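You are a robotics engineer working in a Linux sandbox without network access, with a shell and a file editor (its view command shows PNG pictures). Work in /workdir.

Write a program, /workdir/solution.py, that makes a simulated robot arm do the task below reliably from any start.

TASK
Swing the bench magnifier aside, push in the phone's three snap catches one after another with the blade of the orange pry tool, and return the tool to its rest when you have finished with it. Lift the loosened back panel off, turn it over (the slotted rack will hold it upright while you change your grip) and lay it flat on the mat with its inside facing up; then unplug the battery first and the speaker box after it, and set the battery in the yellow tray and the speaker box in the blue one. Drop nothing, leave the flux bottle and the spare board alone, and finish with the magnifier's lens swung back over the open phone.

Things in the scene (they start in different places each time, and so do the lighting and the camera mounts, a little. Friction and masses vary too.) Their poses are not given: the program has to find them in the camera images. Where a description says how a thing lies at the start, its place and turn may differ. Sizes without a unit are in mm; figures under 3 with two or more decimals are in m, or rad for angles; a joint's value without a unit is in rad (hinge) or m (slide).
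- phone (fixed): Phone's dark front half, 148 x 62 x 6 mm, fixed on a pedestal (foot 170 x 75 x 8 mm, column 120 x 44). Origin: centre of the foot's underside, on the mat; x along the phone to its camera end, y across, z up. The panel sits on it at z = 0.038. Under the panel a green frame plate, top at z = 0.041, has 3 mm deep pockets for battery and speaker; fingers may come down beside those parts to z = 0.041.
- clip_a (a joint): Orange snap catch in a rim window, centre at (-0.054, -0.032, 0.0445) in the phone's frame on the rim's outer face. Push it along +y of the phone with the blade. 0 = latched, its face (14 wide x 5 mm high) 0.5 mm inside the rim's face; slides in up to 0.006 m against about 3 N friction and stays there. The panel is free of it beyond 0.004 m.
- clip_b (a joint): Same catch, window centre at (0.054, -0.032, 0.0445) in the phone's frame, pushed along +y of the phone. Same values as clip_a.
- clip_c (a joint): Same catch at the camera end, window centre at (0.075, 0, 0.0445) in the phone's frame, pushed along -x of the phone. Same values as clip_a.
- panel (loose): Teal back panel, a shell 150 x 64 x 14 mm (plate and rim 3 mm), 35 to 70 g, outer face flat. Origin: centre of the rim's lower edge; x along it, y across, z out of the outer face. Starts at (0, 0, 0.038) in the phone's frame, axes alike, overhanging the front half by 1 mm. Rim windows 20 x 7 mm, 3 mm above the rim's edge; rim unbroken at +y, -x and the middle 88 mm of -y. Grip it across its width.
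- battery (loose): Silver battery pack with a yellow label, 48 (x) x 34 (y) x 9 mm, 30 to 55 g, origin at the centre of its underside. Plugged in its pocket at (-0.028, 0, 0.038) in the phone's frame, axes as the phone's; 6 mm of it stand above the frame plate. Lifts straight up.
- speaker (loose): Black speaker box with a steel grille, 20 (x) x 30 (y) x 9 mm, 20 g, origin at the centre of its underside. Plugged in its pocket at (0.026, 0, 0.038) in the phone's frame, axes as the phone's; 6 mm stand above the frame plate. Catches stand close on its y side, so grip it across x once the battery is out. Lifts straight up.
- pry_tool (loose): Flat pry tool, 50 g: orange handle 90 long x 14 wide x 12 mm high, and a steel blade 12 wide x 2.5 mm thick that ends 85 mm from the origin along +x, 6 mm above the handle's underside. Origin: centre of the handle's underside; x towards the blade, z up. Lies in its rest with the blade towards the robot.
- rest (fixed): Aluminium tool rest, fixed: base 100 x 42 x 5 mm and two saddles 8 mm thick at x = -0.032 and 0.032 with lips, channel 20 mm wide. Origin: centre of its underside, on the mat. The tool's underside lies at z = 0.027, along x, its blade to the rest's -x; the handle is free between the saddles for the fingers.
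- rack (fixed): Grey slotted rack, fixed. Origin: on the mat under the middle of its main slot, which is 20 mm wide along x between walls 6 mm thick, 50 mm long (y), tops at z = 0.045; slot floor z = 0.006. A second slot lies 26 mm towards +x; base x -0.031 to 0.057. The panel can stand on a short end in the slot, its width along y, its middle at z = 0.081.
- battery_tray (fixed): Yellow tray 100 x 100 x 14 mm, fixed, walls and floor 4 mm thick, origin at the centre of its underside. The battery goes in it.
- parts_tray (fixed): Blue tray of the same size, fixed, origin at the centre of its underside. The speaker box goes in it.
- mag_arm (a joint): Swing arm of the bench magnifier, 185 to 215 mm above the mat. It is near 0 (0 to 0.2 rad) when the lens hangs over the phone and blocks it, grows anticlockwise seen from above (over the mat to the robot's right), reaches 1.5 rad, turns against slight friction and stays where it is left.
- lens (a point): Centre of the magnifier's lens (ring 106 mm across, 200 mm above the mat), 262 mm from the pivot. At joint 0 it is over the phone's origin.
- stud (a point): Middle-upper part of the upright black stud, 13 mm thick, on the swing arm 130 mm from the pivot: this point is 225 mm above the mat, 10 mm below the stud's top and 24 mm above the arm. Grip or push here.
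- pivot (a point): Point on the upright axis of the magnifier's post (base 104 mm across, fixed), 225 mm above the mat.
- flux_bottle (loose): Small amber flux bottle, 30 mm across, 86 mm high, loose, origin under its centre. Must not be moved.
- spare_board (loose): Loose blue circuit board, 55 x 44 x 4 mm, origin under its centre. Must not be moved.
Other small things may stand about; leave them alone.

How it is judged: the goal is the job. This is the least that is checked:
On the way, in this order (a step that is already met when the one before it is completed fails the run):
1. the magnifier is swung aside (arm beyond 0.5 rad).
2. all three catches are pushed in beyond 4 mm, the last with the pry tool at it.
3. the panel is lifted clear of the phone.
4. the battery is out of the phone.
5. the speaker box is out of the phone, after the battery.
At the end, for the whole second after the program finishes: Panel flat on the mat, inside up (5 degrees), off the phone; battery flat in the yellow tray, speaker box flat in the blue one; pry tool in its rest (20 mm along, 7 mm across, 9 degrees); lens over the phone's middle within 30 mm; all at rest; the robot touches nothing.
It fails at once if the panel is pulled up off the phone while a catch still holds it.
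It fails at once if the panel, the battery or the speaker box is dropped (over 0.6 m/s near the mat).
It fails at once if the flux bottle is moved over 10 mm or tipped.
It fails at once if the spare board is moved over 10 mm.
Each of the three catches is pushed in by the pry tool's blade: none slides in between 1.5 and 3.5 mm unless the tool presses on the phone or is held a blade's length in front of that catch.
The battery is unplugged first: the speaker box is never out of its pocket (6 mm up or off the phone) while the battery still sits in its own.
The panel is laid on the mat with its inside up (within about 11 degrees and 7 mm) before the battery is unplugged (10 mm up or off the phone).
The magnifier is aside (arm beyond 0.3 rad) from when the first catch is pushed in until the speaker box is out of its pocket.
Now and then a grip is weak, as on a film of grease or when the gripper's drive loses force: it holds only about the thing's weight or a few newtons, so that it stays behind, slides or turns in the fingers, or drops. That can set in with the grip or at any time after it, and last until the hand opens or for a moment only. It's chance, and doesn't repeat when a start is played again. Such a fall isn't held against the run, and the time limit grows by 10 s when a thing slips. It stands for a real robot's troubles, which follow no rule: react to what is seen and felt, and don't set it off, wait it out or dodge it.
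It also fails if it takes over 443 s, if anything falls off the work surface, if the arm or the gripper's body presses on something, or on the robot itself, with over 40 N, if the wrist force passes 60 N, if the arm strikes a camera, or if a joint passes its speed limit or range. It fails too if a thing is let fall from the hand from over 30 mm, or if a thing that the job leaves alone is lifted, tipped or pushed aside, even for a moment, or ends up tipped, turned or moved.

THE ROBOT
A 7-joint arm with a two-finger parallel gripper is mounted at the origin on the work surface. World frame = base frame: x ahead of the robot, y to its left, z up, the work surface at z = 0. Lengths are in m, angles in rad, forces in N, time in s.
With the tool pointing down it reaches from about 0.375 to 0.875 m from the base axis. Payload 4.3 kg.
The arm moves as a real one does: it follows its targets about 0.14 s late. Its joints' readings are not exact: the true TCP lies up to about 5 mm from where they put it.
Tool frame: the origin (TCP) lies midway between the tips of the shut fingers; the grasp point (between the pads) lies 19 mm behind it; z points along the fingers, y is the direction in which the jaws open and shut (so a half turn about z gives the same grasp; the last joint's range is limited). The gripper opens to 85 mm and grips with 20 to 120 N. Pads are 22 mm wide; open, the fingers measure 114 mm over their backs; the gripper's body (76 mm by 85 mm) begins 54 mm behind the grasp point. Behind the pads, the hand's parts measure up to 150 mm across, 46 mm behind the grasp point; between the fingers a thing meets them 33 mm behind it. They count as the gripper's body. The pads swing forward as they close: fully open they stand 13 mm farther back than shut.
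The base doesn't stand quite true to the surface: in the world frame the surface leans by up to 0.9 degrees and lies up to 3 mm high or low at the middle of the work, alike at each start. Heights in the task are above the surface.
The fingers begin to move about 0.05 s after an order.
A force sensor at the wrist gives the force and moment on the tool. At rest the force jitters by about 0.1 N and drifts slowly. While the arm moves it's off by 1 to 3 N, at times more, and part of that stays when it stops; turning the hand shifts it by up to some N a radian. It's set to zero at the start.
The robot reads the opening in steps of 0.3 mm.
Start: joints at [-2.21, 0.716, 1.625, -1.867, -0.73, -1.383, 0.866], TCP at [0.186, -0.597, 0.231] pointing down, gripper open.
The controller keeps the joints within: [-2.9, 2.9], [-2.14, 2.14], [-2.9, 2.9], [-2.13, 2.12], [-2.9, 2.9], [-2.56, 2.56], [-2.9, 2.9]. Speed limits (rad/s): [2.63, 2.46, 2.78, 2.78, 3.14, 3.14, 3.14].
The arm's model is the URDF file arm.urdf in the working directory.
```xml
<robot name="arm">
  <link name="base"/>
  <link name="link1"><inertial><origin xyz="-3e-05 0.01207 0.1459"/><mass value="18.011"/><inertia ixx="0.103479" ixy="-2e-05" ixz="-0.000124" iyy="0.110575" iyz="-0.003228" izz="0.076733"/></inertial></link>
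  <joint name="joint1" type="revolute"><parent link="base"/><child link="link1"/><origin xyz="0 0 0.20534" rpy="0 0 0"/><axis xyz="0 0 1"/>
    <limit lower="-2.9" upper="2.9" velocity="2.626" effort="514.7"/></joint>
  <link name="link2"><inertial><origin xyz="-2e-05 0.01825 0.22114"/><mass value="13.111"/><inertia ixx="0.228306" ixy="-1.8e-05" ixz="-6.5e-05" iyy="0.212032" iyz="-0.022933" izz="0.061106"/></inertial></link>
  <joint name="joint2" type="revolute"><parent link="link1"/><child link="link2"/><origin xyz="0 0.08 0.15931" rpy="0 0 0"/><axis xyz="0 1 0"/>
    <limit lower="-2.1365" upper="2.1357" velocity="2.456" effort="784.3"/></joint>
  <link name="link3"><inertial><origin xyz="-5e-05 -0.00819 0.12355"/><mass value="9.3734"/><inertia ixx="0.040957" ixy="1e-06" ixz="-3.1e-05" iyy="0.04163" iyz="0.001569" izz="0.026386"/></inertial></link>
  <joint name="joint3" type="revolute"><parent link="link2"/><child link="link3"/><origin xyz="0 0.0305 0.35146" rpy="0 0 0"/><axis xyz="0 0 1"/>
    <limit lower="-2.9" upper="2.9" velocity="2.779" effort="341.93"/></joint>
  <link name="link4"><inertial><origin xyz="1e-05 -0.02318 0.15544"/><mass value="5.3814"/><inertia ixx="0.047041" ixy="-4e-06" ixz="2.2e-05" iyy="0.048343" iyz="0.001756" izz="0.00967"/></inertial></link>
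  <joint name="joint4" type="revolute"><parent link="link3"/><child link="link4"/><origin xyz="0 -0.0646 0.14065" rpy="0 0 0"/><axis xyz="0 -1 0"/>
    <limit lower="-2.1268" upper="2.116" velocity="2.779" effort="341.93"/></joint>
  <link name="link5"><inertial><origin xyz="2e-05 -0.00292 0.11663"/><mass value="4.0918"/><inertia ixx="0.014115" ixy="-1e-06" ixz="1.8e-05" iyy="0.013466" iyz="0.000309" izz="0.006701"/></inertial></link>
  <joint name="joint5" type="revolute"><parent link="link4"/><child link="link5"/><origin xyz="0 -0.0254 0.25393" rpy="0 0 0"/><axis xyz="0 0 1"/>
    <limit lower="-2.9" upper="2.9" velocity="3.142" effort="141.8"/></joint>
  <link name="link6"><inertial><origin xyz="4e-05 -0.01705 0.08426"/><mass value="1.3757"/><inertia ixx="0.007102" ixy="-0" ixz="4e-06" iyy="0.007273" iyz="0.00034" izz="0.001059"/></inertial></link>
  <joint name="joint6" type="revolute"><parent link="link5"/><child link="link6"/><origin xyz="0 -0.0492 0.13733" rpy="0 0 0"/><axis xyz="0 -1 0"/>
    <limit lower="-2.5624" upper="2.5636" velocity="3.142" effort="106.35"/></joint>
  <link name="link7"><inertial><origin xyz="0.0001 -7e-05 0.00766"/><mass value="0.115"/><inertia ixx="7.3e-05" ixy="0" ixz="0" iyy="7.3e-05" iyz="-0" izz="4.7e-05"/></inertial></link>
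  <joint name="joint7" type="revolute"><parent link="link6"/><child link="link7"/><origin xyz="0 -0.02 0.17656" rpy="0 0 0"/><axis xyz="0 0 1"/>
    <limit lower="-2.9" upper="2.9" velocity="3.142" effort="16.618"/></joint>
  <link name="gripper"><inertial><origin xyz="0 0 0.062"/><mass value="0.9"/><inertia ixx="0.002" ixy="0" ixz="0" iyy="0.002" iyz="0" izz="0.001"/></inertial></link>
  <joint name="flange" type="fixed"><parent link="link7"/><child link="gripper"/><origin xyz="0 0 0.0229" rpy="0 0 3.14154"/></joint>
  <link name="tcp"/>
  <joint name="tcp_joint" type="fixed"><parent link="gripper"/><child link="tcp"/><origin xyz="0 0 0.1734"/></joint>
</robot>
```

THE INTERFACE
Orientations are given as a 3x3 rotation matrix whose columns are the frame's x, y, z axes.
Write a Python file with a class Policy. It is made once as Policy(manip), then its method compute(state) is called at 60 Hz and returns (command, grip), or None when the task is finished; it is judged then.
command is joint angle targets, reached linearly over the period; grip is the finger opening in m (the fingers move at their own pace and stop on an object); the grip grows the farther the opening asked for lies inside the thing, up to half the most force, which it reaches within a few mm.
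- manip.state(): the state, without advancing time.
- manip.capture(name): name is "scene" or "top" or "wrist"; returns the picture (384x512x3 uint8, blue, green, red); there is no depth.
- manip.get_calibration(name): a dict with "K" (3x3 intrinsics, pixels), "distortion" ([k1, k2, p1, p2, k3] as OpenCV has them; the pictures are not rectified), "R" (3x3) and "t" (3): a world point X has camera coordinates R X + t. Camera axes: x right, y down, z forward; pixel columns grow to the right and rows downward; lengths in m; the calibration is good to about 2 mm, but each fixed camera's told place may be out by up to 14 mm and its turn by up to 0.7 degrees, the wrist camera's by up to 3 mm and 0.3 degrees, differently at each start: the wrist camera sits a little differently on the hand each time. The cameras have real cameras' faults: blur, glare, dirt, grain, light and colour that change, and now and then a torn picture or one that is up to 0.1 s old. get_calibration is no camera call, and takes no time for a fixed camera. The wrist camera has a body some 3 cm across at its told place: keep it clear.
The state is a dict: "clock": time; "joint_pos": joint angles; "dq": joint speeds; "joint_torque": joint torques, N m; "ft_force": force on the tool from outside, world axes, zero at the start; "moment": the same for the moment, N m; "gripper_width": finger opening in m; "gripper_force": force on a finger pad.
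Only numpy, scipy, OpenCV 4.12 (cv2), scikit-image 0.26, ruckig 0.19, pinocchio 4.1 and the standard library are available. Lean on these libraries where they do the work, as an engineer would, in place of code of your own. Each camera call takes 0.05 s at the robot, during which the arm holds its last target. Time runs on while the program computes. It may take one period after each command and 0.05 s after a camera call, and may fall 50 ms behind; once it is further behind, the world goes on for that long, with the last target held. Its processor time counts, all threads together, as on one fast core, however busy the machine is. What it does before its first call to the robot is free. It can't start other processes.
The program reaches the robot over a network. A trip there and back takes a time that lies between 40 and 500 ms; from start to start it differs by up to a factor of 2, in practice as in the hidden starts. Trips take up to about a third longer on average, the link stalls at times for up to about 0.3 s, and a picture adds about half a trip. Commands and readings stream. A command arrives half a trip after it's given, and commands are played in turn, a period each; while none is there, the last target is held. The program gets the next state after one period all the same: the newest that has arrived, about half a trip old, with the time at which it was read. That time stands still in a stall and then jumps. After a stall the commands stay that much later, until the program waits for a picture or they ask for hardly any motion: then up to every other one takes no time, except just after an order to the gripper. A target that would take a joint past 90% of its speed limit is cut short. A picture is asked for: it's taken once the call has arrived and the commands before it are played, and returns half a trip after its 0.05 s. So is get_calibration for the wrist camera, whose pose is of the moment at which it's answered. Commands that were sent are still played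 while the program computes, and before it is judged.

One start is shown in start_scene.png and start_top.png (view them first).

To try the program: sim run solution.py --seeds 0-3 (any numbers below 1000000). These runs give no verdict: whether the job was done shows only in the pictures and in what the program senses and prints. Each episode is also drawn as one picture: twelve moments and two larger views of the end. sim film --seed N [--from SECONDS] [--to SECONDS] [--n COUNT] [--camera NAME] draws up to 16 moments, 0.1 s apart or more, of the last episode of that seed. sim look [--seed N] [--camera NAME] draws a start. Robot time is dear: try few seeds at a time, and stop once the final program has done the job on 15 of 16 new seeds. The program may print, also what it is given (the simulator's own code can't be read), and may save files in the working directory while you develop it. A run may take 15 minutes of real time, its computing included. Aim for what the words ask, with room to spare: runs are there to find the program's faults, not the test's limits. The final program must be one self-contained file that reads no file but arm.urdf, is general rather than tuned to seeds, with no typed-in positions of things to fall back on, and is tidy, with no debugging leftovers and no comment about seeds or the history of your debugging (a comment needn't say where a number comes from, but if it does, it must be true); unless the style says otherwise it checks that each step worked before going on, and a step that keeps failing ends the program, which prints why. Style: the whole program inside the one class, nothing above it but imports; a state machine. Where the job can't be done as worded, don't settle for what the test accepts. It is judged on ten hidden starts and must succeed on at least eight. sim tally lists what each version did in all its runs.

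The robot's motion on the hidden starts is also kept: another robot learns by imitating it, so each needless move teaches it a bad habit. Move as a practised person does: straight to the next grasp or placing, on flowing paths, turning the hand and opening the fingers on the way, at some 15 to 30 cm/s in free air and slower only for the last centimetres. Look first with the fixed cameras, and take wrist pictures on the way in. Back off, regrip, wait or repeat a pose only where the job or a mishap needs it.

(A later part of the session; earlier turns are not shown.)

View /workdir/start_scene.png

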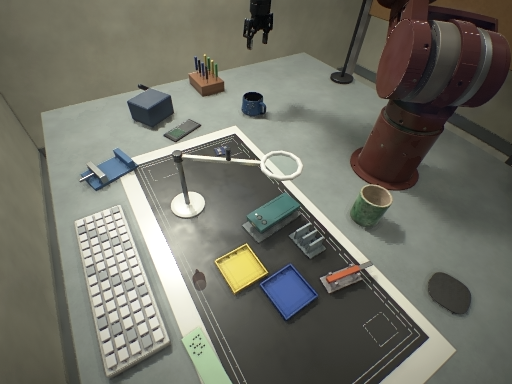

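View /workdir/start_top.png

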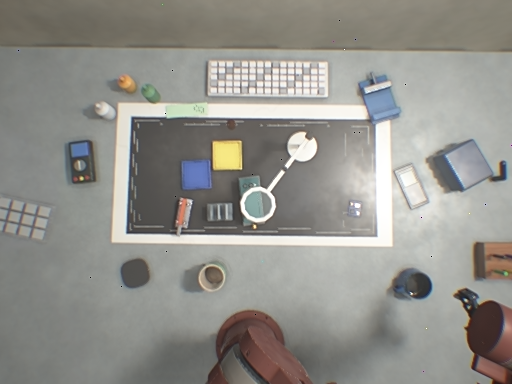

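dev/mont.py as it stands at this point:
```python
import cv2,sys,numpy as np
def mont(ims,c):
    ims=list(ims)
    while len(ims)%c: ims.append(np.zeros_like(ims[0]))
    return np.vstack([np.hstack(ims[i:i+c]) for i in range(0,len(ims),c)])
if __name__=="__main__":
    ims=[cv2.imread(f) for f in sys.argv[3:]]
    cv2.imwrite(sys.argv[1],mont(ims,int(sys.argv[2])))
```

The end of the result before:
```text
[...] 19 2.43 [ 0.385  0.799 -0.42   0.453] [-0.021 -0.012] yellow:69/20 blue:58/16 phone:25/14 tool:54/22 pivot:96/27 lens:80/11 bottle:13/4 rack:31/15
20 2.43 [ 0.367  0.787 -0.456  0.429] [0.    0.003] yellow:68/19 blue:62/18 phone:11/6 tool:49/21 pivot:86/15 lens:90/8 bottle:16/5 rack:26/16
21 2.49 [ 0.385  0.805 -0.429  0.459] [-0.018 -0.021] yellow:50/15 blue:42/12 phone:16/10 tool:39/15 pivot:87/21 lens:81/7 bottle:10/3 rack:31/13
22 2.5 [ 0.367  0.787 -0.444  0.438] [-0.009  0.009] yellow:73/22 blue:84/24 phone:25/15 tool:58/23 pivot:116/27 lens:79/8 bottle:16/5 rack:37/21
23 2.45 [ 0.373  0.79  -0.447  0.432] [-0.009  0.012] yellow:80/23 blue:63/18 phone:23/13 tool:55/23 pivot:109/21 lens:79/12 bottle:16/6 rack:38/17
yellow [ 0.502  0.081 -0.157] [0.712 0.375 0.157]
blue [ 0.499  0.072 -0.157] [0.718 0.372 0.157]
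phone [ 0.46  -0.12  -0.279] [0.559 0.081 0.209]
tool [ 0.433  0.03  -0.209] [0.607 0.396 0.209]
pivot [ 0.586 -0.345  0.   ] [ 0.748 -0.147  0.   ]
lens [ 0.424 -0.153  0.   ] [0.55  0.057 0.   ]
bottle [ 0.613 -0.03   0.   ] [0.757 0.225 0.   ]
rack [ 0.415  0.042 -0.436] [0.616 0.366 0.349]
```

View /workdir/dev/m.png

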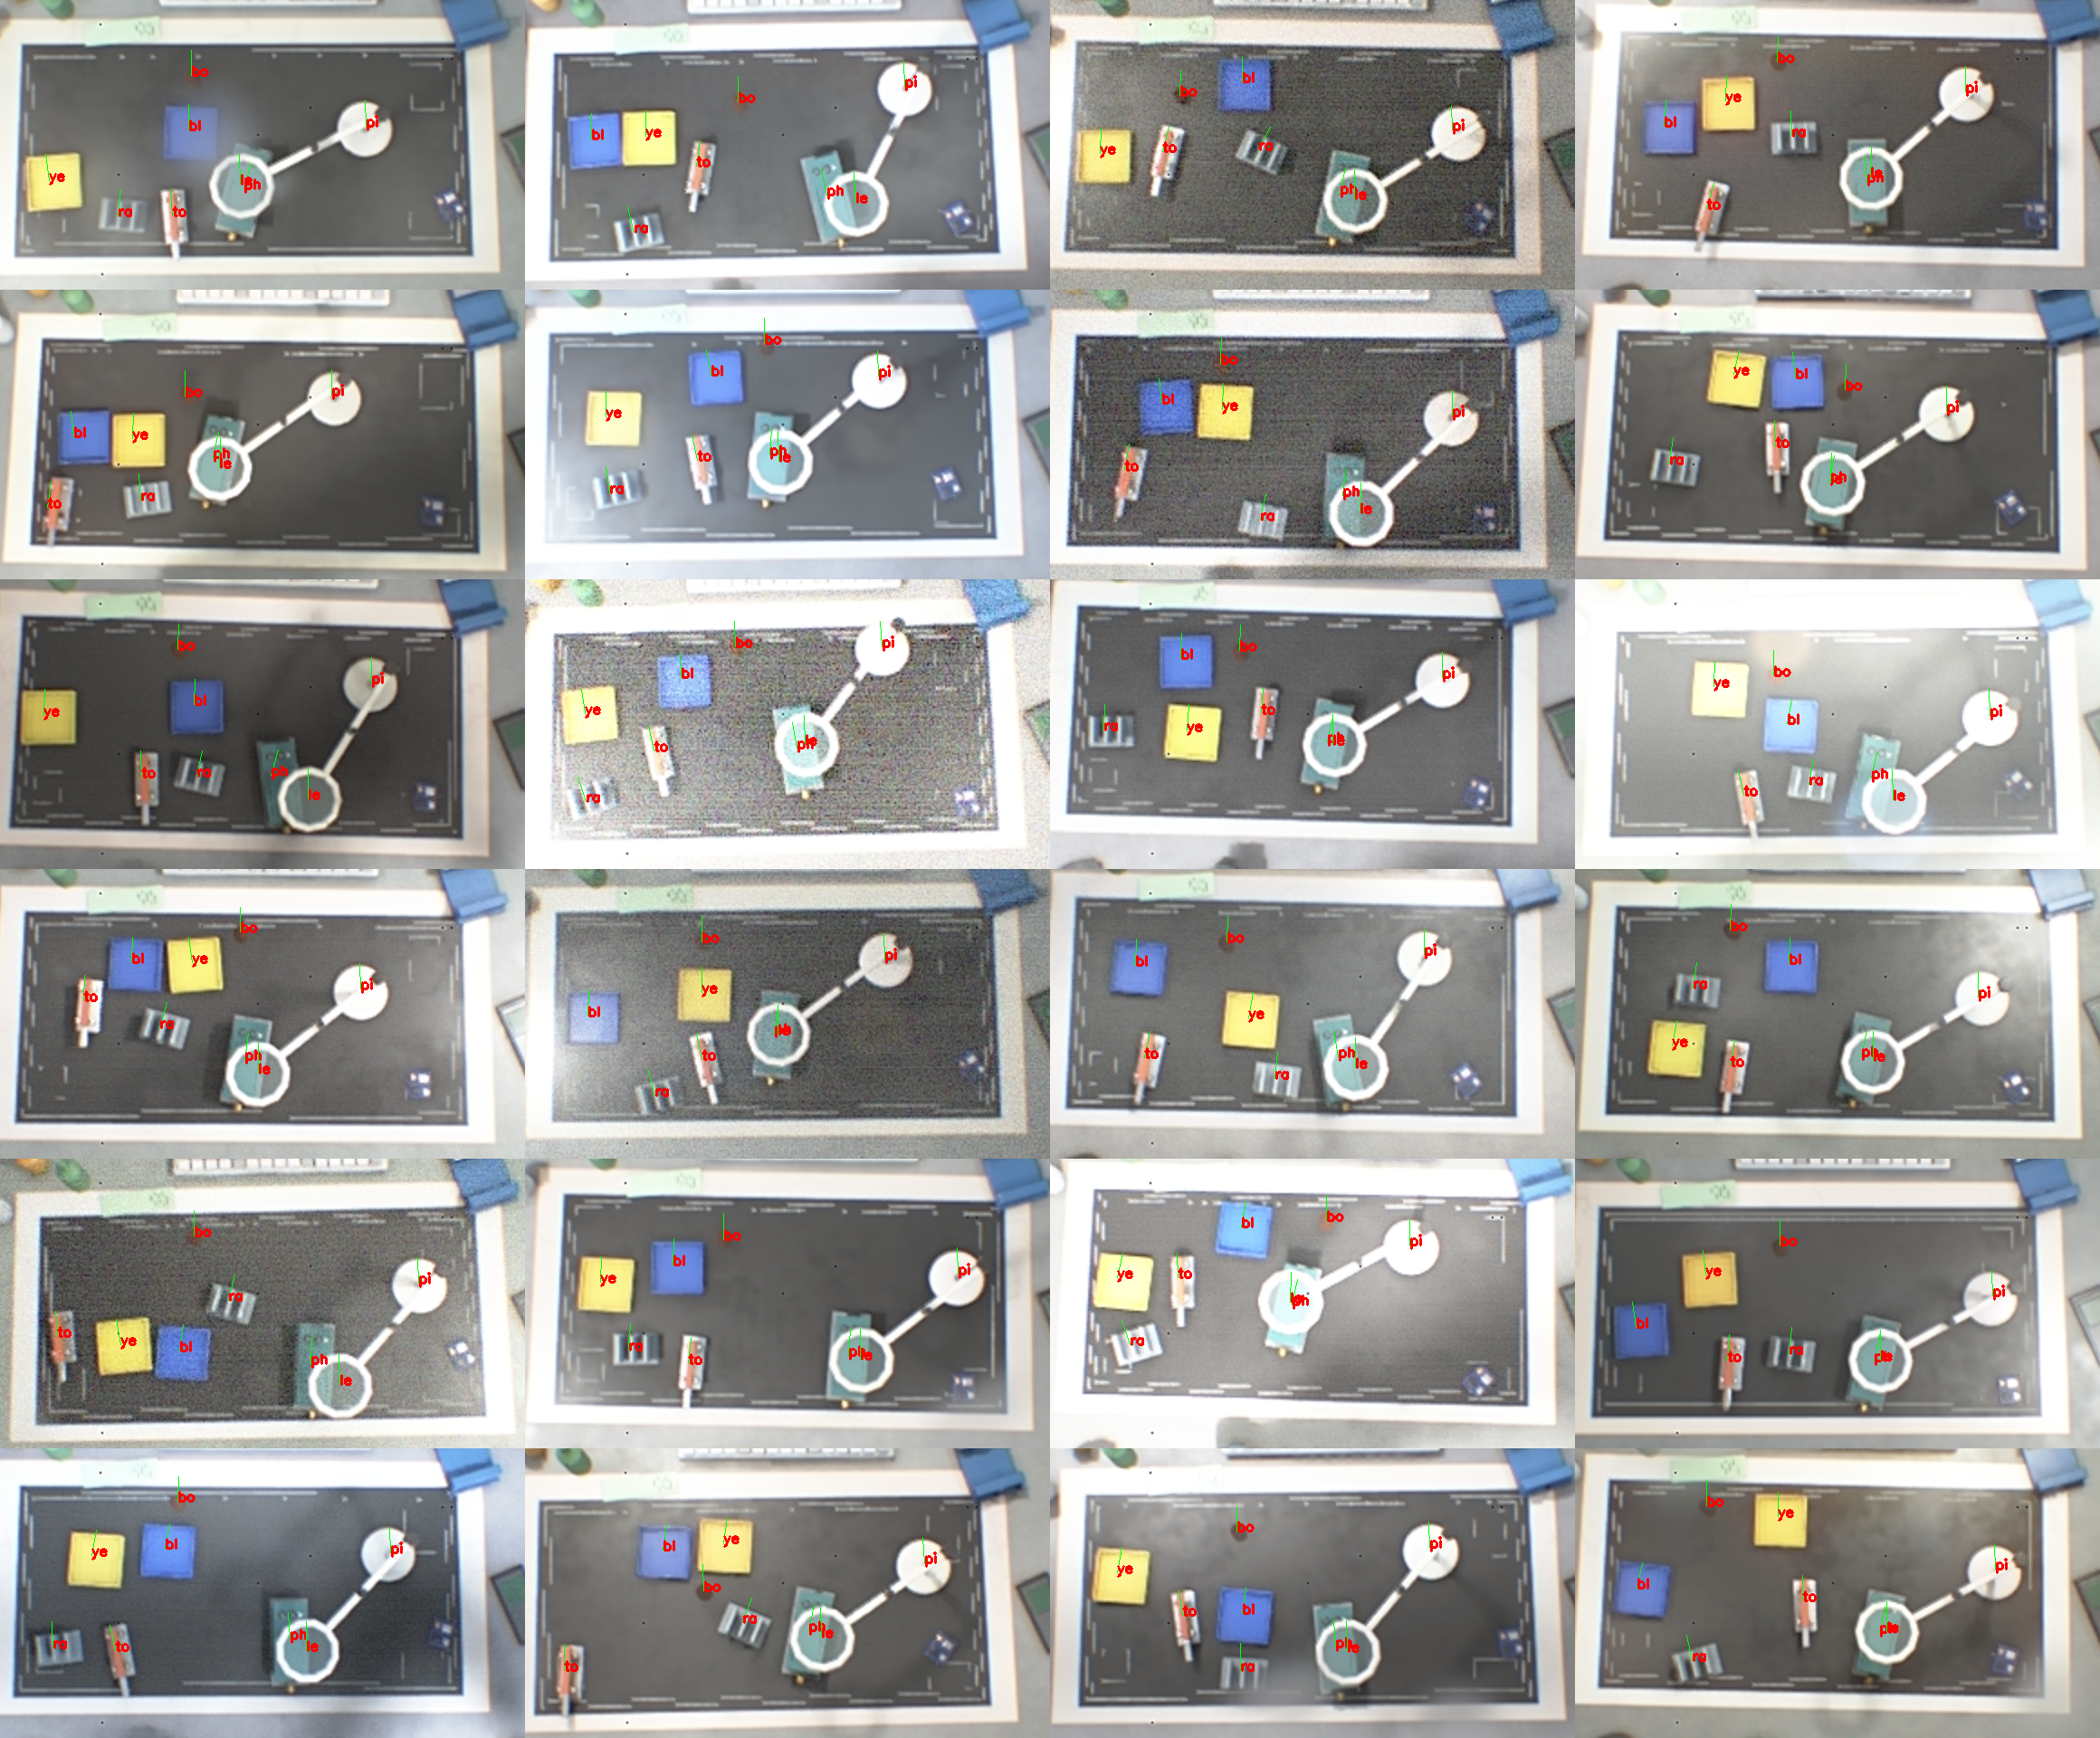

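```bash
cd /workdir/dev; cat > e1.py <<'E'
import pickle
class Policy(Base):
    def compute(self,st):
        r=Base.compute(self,st)
        if r is not None:
            self.log.append(np.r_[st['clock'],self.fk(self.q)[:3,3],self.fk(st['joint_pos'])[:3,3],st['ft_force'],st['moment'],st['gripper_width'],st['gripper_force'],self.opening])
        else: pickle.dump((np.array(self.log),self.pics),open(f'/workdir/data/e1_{self.seed}.pkl','wb'))
        return r
    log=[];pics=[]
    def snap(self,name):
        yield from self.wait(.2)
        im=self.manip.capture('wrist');st=self.manip.state()
        self.pics.append((name,im,self.fk(st['joint_pos']),self.fk(self.q),st['gripper_width']))
    def main(self):
        self.log=[];self.pics=[]
        t=self.manip.get_calibration('top')['t']
        self.seed=s=[s for s in range(24) if np.allclose(pickle.load(open(f'/workdir/data/s{s}.pkl','rb'))['top_cal']['t'],t)][0]
        L=pickle.load(open('/workdir/dev/layouts.pkl','rb'))[s]
        yield from self.snap('start')
        pv=L['pivot'][:2];d=L['lens'][:2]-pv;a=np.arctan2(d[1],d[0])%(2*np.pi);d=L['phone'][:2]-pv;a0=np.arctan2(d[1],d[0])%(2*np.pi)
        S=lambda a,z:[*(pv+.13*np.array([np.cos(a),np.sin(a)])),z,a-np.pi,0]
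        mid=(self.at+S(a,.3))/2;mid[2]=.32;mid[:2]*=1.08
        yield from self.move((mid,.3),(S(a,.29),.3))
        yield from self.snap('stud')
        yield from self.move((S(a,.214),.12))
        self.opening=.019
        yield from self.wait(.8)
        yield from self.move(*[(S(b,.214),.15) for b in np.linspace(a,a0+1.35,12)[1:]])
        self.opening=.085
        yield from self.wait(.3)
        p=L['phone'];c,sn=np.cos(p[2]),np.sin(p[2])
        P=lambda x,y,z,h,t=0:[p[0]+c*x-sn*y,p[1]+sn*x+c*y,z,h+p[2],t]
        yield from self.move((S(a0+1.35,.27),.2),(P(0,-.06,.25,1.3),.3),(P(0,-.06,.12,np.pi/2),.3))
        yield from self.snap('phone')
        yield from self.move((P(0,-.05,.08,np.pi/2),.3))
        yield from self.snap('phone2')
        yield from self.move((P(0,-.125,.08,np.pi/2),.3))
        yield from self.snap('phone3')
        o=L['tool']
        yield from self.move((P(0,-.0,.14,np.pi/2),.3),([o[0],o[1],.11,o[2]+np.pi,0],.3))
        yield from self.snap('tool')
        yield from self.move(([o[0],o[1],.07,o[2]+np.pi,0],.3))
        yield from self.snap('tool2')
        o=L['rack']
        yield from self.move((self.at+[0,0,.06,0,0],.2),([o[0],o[1]-.03,.11,o[2]+np.pi/2,0],.3))
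        yield from self.snap('rack')
        self.opening=0
        yield from self.move((P(0,0,.1,np.pi/2),.3),(P(0,0,.062,np.pi/2),.1))
        yield from self.snap('closed')
        f0=self.state['ft_force'].copy()
        for i in range(600):
            self.at[2]-=.003/60;self.q=self.ik(self.q,self.at,0);yield
            if (self.state['ft_force']-f0)[2]>4:break
        yield from self.wait(1.5)
        yield from self.move((self.at+[0,0,.03,0,0],.05))
        yield from self.wait(.5)
E
cat base.py e1.py > run.py; cd ..; time sim run dev/run.py --seeds 0-3
```

```text
seed 0: ran (29.45 s)
  peaks (forces smoothed over 0.04 s; joint_speed as a share of its limit): {'wrist_N': 39.5, 'joint_speed': 0.5}
seed 1: stopped at 7.97 s: the program stopped with an error, or used up its computing time (7.97 s)
  peaks (forces smoothed over 0.04 s; joint_speed as a share of its limit): {'wrist_N': 1.43, 'joint_speed': 0.42}
  printed:
    Traceback (most recent call last):
      File "/workdir/dev/run.py", line 102, in compute
        r=Base.compute(self,st)
      File "/workdir/dev/run.py", line 32, in compute
        next(self.run)
        ~~~~^^^^^^^^^^
      File "/workdir/dev/run.py", line 131, in main
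        yield from self.move((S(a0+1.35,.27),.2),(P(0,-.06,.25,1.3),.3),(P(0,-.06,.12,np.pi/2),.3))
      File "/workdir/dev/run.py", line 80, in move
        qs, ts, _ = self.plan(legs, self.q, self.at)
        ^^^^^^^^^
    TypeError: cannot unpack non-iterable NoneType object
seed 2: stopped at 7.75 s: the force at the wrist passed 60 N (7.75 s)
  peaks (forces smoothed over 0.04 s; joint_speed as a share of its limit): {'wrist_N': 60.96, 'joint_speed': 0.46}
seed 3: ran (29.88 s)
  peaks (forces smoothed over 0.04 s; joint_speed as a share of its limit): {'wrist_N': 53.08, 'joint_speed': 0.45}
seed 0 drawn, picture: /workdir/pics/film_28_0.png
seed 1 drawn, picture: /workdir/pics/film_28_1.png
seed 2 drawn, picture: /workdir/pics/film_28_2.png
seed 3 drawn, picture: /workdir/pics/film_28_3.png
4 run

real	0m38.545s
user	0m0.037s
sys	0m0.000s
```

View /workdir/pics/film_28_0.png

```bash
cd /workdir/dev; python -c "import matplotlib" ; cat > plot.py <<'E'
import cv2,numpy as np
def plot(t,series,fn,W=1800,H=230):
    out=[]
    for name,Y in series:
        Y=np.atleast_2d(np.array(Y).T).reshape(-1,len(t));im=np.full((H,W,3),255,np.uint8)
        lo,hi=Y.min(),Y.max()+1e-9
        for s in np.arange(np.ceil(t[0]),t[-1],1 if t[-1]-t[0]<45 else 5):
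            x=int((s-t[0])/(t[-1]-t[0])*W);cv2.line(im,(x,0),(x,H),(225,225,225));cv2.putText(im,f'{s:.0f}',(x,H-2),0,.4,(0,0,0))
        z=int((1-(0-lo)/(hi-lo))*(H-20)+10);cv2.line(im,(0,z),(W,z),(200,200,200))
        for y,c in zip(Y,[(0,0,255),(0,160,0),(255,0,0),(0,0,0)]):
            cv2.polylines(im,[np.c_[(t-t[0])/(t[-1]-t[0])*W,(1-(y-lo)/(hi-lo))*(H-20)+10].astype(np.int32)],False,c,1,cv2.LINE_AA)
        cv2.putText(im,f'{name} [{lo:.4g}, {hi:.4g}]',(5,15),0,.55,(0,0,0));im[-1]=0;out.append(im)
    cv2.imwrite(fn,np.vstack(out))
E
python - <<'E'
import pickle,numpy as np,cv2
from plot import plot
from mont import mont
L,P=pickle.load(open('../data/e1_0.pkl','rb'))
plot(L[:,0],[('cmd',L[:,1:4]),('err',np.clip(L[:,4:7]-L[:,1:4],-.003,.003)),('F',L[:,7:10]),('Fclip',np.clip(L[:,7:10],-5,5)),('M',L[:,10:13]),('w',L[:,[13,15]])],'p.png')
np.set_printoptions(precision=3,suppress=True,linewidth=150)
print(np.c_[L[:,0],L[:,3]*1e3,L[:,6]*1e3,L[:,7:10]][-260:-30:5])
ims=[]
for s in(0,3):
  L,P=pickle.load(open(f'../data/e1_{s}.pkl','rb'))
  for n,im,T,Tc,w in P[1:]: ims.append(im);print(n,(T-Tc)[:3,3]*1e3,w)
cv2.imwrite('m.png',mont(ims,4))
E
```

View /workdir/dev/p.png

View /workdir/dev/m.png

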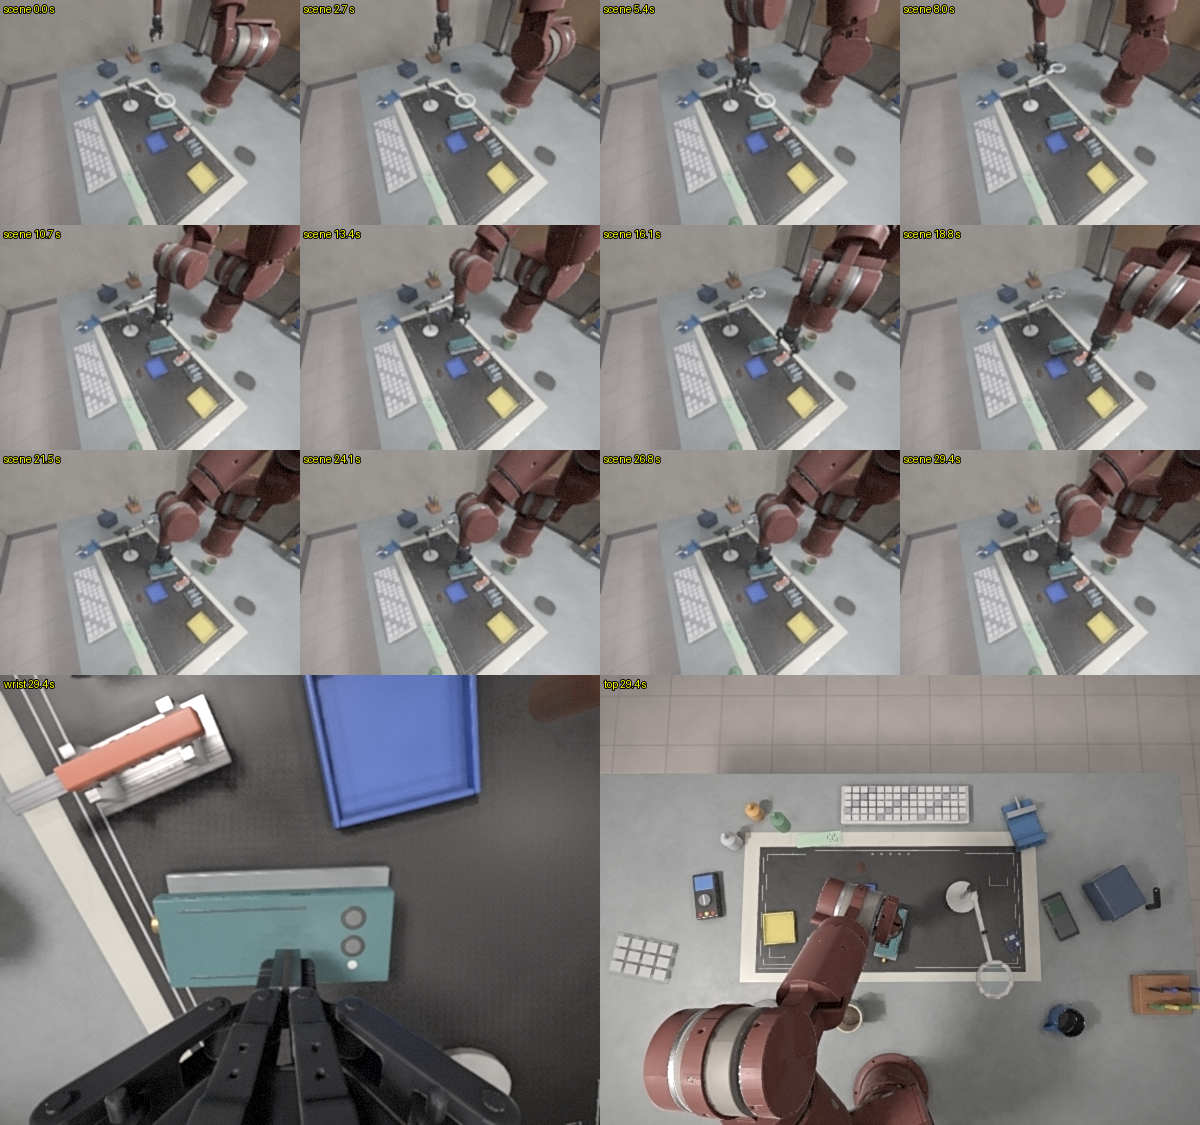

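```text
[[23.525 56.65  58.018 -0.901 -1.138  0.09 ]
 [23.617 56.4   57.741 -0.935 -1.425 -0.065]
 [23.692 56.15  57.531 -1.28  -1.691  0.141]
 [23.775 55.9   57.279 -0.887 -1.325  0.345]
 [23.85  55.65  57.032 -0.69  -1.296  0.026]
 [23.942 55.4   56.659 -0.408 -1.305  0.146]
 [24.025 55.15  56.369 -0.986 -1.144 -0.227]
 [24.108 54.9   56.141 -0.666 -1.165 -0.015]
 [24.192 54.65  55.91  -0.822 -1.471 -0.234]
 [24.258 54.4   55.705 -0.441 -1.452 -0.263]
 [24.367 54.15  55.406 -0.768 -1.322 -0.024]
 [24.45  53.9   55.179 -0.749 -1.715 -0.019]
 [24.533 53.65  54.962 -0.866 -1.654  0.156]
 [24.6   53.4   54.781 -0.731 -1.278  0.202]
 [24.7   53.15  54.496 -1.149 -1.266 -0.147]
 [24.783 52.9   54.247 -1.371 -1.201  0.096]
 [24.858 52.7   54.047 -1.32  -0.651  4.089]
 [24.942 52.7   53.975 -1.877  2.178 17.133]
 [25.033 52.7   53.974 -1.867  3.472 17.56 ]
 [25.108 52.7   53.941 -5.813  0.7   23.375]
 [25.175 52.7   53.884 -3.796  4.667 34.572]
 [25.283 52.7   53.859 -5.408  4.415 38.941]
 [25.358 52.7   53.858 -5.233  4.905 38.621]
 [25.45  52.7   53.86  -5.332  4.85  38.857]
 [25.525 52.7   53.858 -5.259  4.907 38.685]
 [25.608 52.7   53.859 -5.262  4.861 38.807]
 [25.692 52.7   53.858 -5.372  4.941 38.966]
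 [25.783 52.7   53.857 -5.176  5.057 38.833]
 [25.867 52.7   53.859 -5.495  4.867 38.838]
 [25.95  52.7   53.859 -5.379  4.987 38.832]
 [26.025 52.7   53.856 -5.575  4.982 38.796]
 [26.117 52.7   53.86  -5.501  4.849 38.798]
 [26.192 52.7   53.858 -5.527  4.98  38.656]
 [26.283 52.7   53.859 -5.445  4.94  38.76 ]
 [26.358 52.701 53.86  -5.353  4.833 38.855]
 [26.442 52.887 53.86  -5.271  4.92  38.827]
 [26.533 54.042 53.857 -5.281  4.797 38.897]
 [26.6   56.757 53.861 -5.49   4.731 38.743]
 [26.7   60.619 53.858 -5.291  4.948 38.786]
 [26.783 64.78  53.858 -5.192  4.625 38.865]
 [26.858 68.946 53.861 -5.429  4.898 38.82 ]
 [26.917 73.112 53.86  -5.355  4.813 38.759]
 [26.917 77.176 53.86  -5.355  4.813 38.759]
 [26.917 80.455 53.86  -5.355  4.813 38.759]
 [27.2   82.218 58.236 -1.709 -1.4    0.13 ]
 [27.267 82.68  61.071 -0.569 -1.381 -0.081]]
stud [-0.341 -0.132  0.758] 0.085064
phone [ 1.534 -0.309  2.155] 0.085064
phone2 [0.281 0.63  1.065] 0.085064
phone3 [ 0.796 -0.332 -0.15 ] 0.085064
tool [ 0.266 -0.525  0.06 ] 0.085064
tool2 [ 0.208 -0.602  0.702] 0.085064
rack [-0.398  1.243  0.721] 0.085064
closed [-0.629 -0.103 -0.734] 0.0
stud [-0.272 -0.287  0.588] 0.085064
phone [1.95  0.529 2.653] 0.085064
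phone2 [-0.977  1.183  0.062] 0.085064
phone3 [ 0.766 -1.552 -0.15 ] 0.085064
tool [-0.61  -0.675  0.189] 0.085064
tool2 [0.715 0.708 1.026] 0.085064
rack [-0.956  0.673  1.07 ] 0.085064
closed [ 0.29   0.847 -0.181] 0.0
Traceback (most recent call last):
  File "<string>", line 1, in <module>
    import matplotlib
ModuleNotFoundError: No module named 'matplotlib'
```

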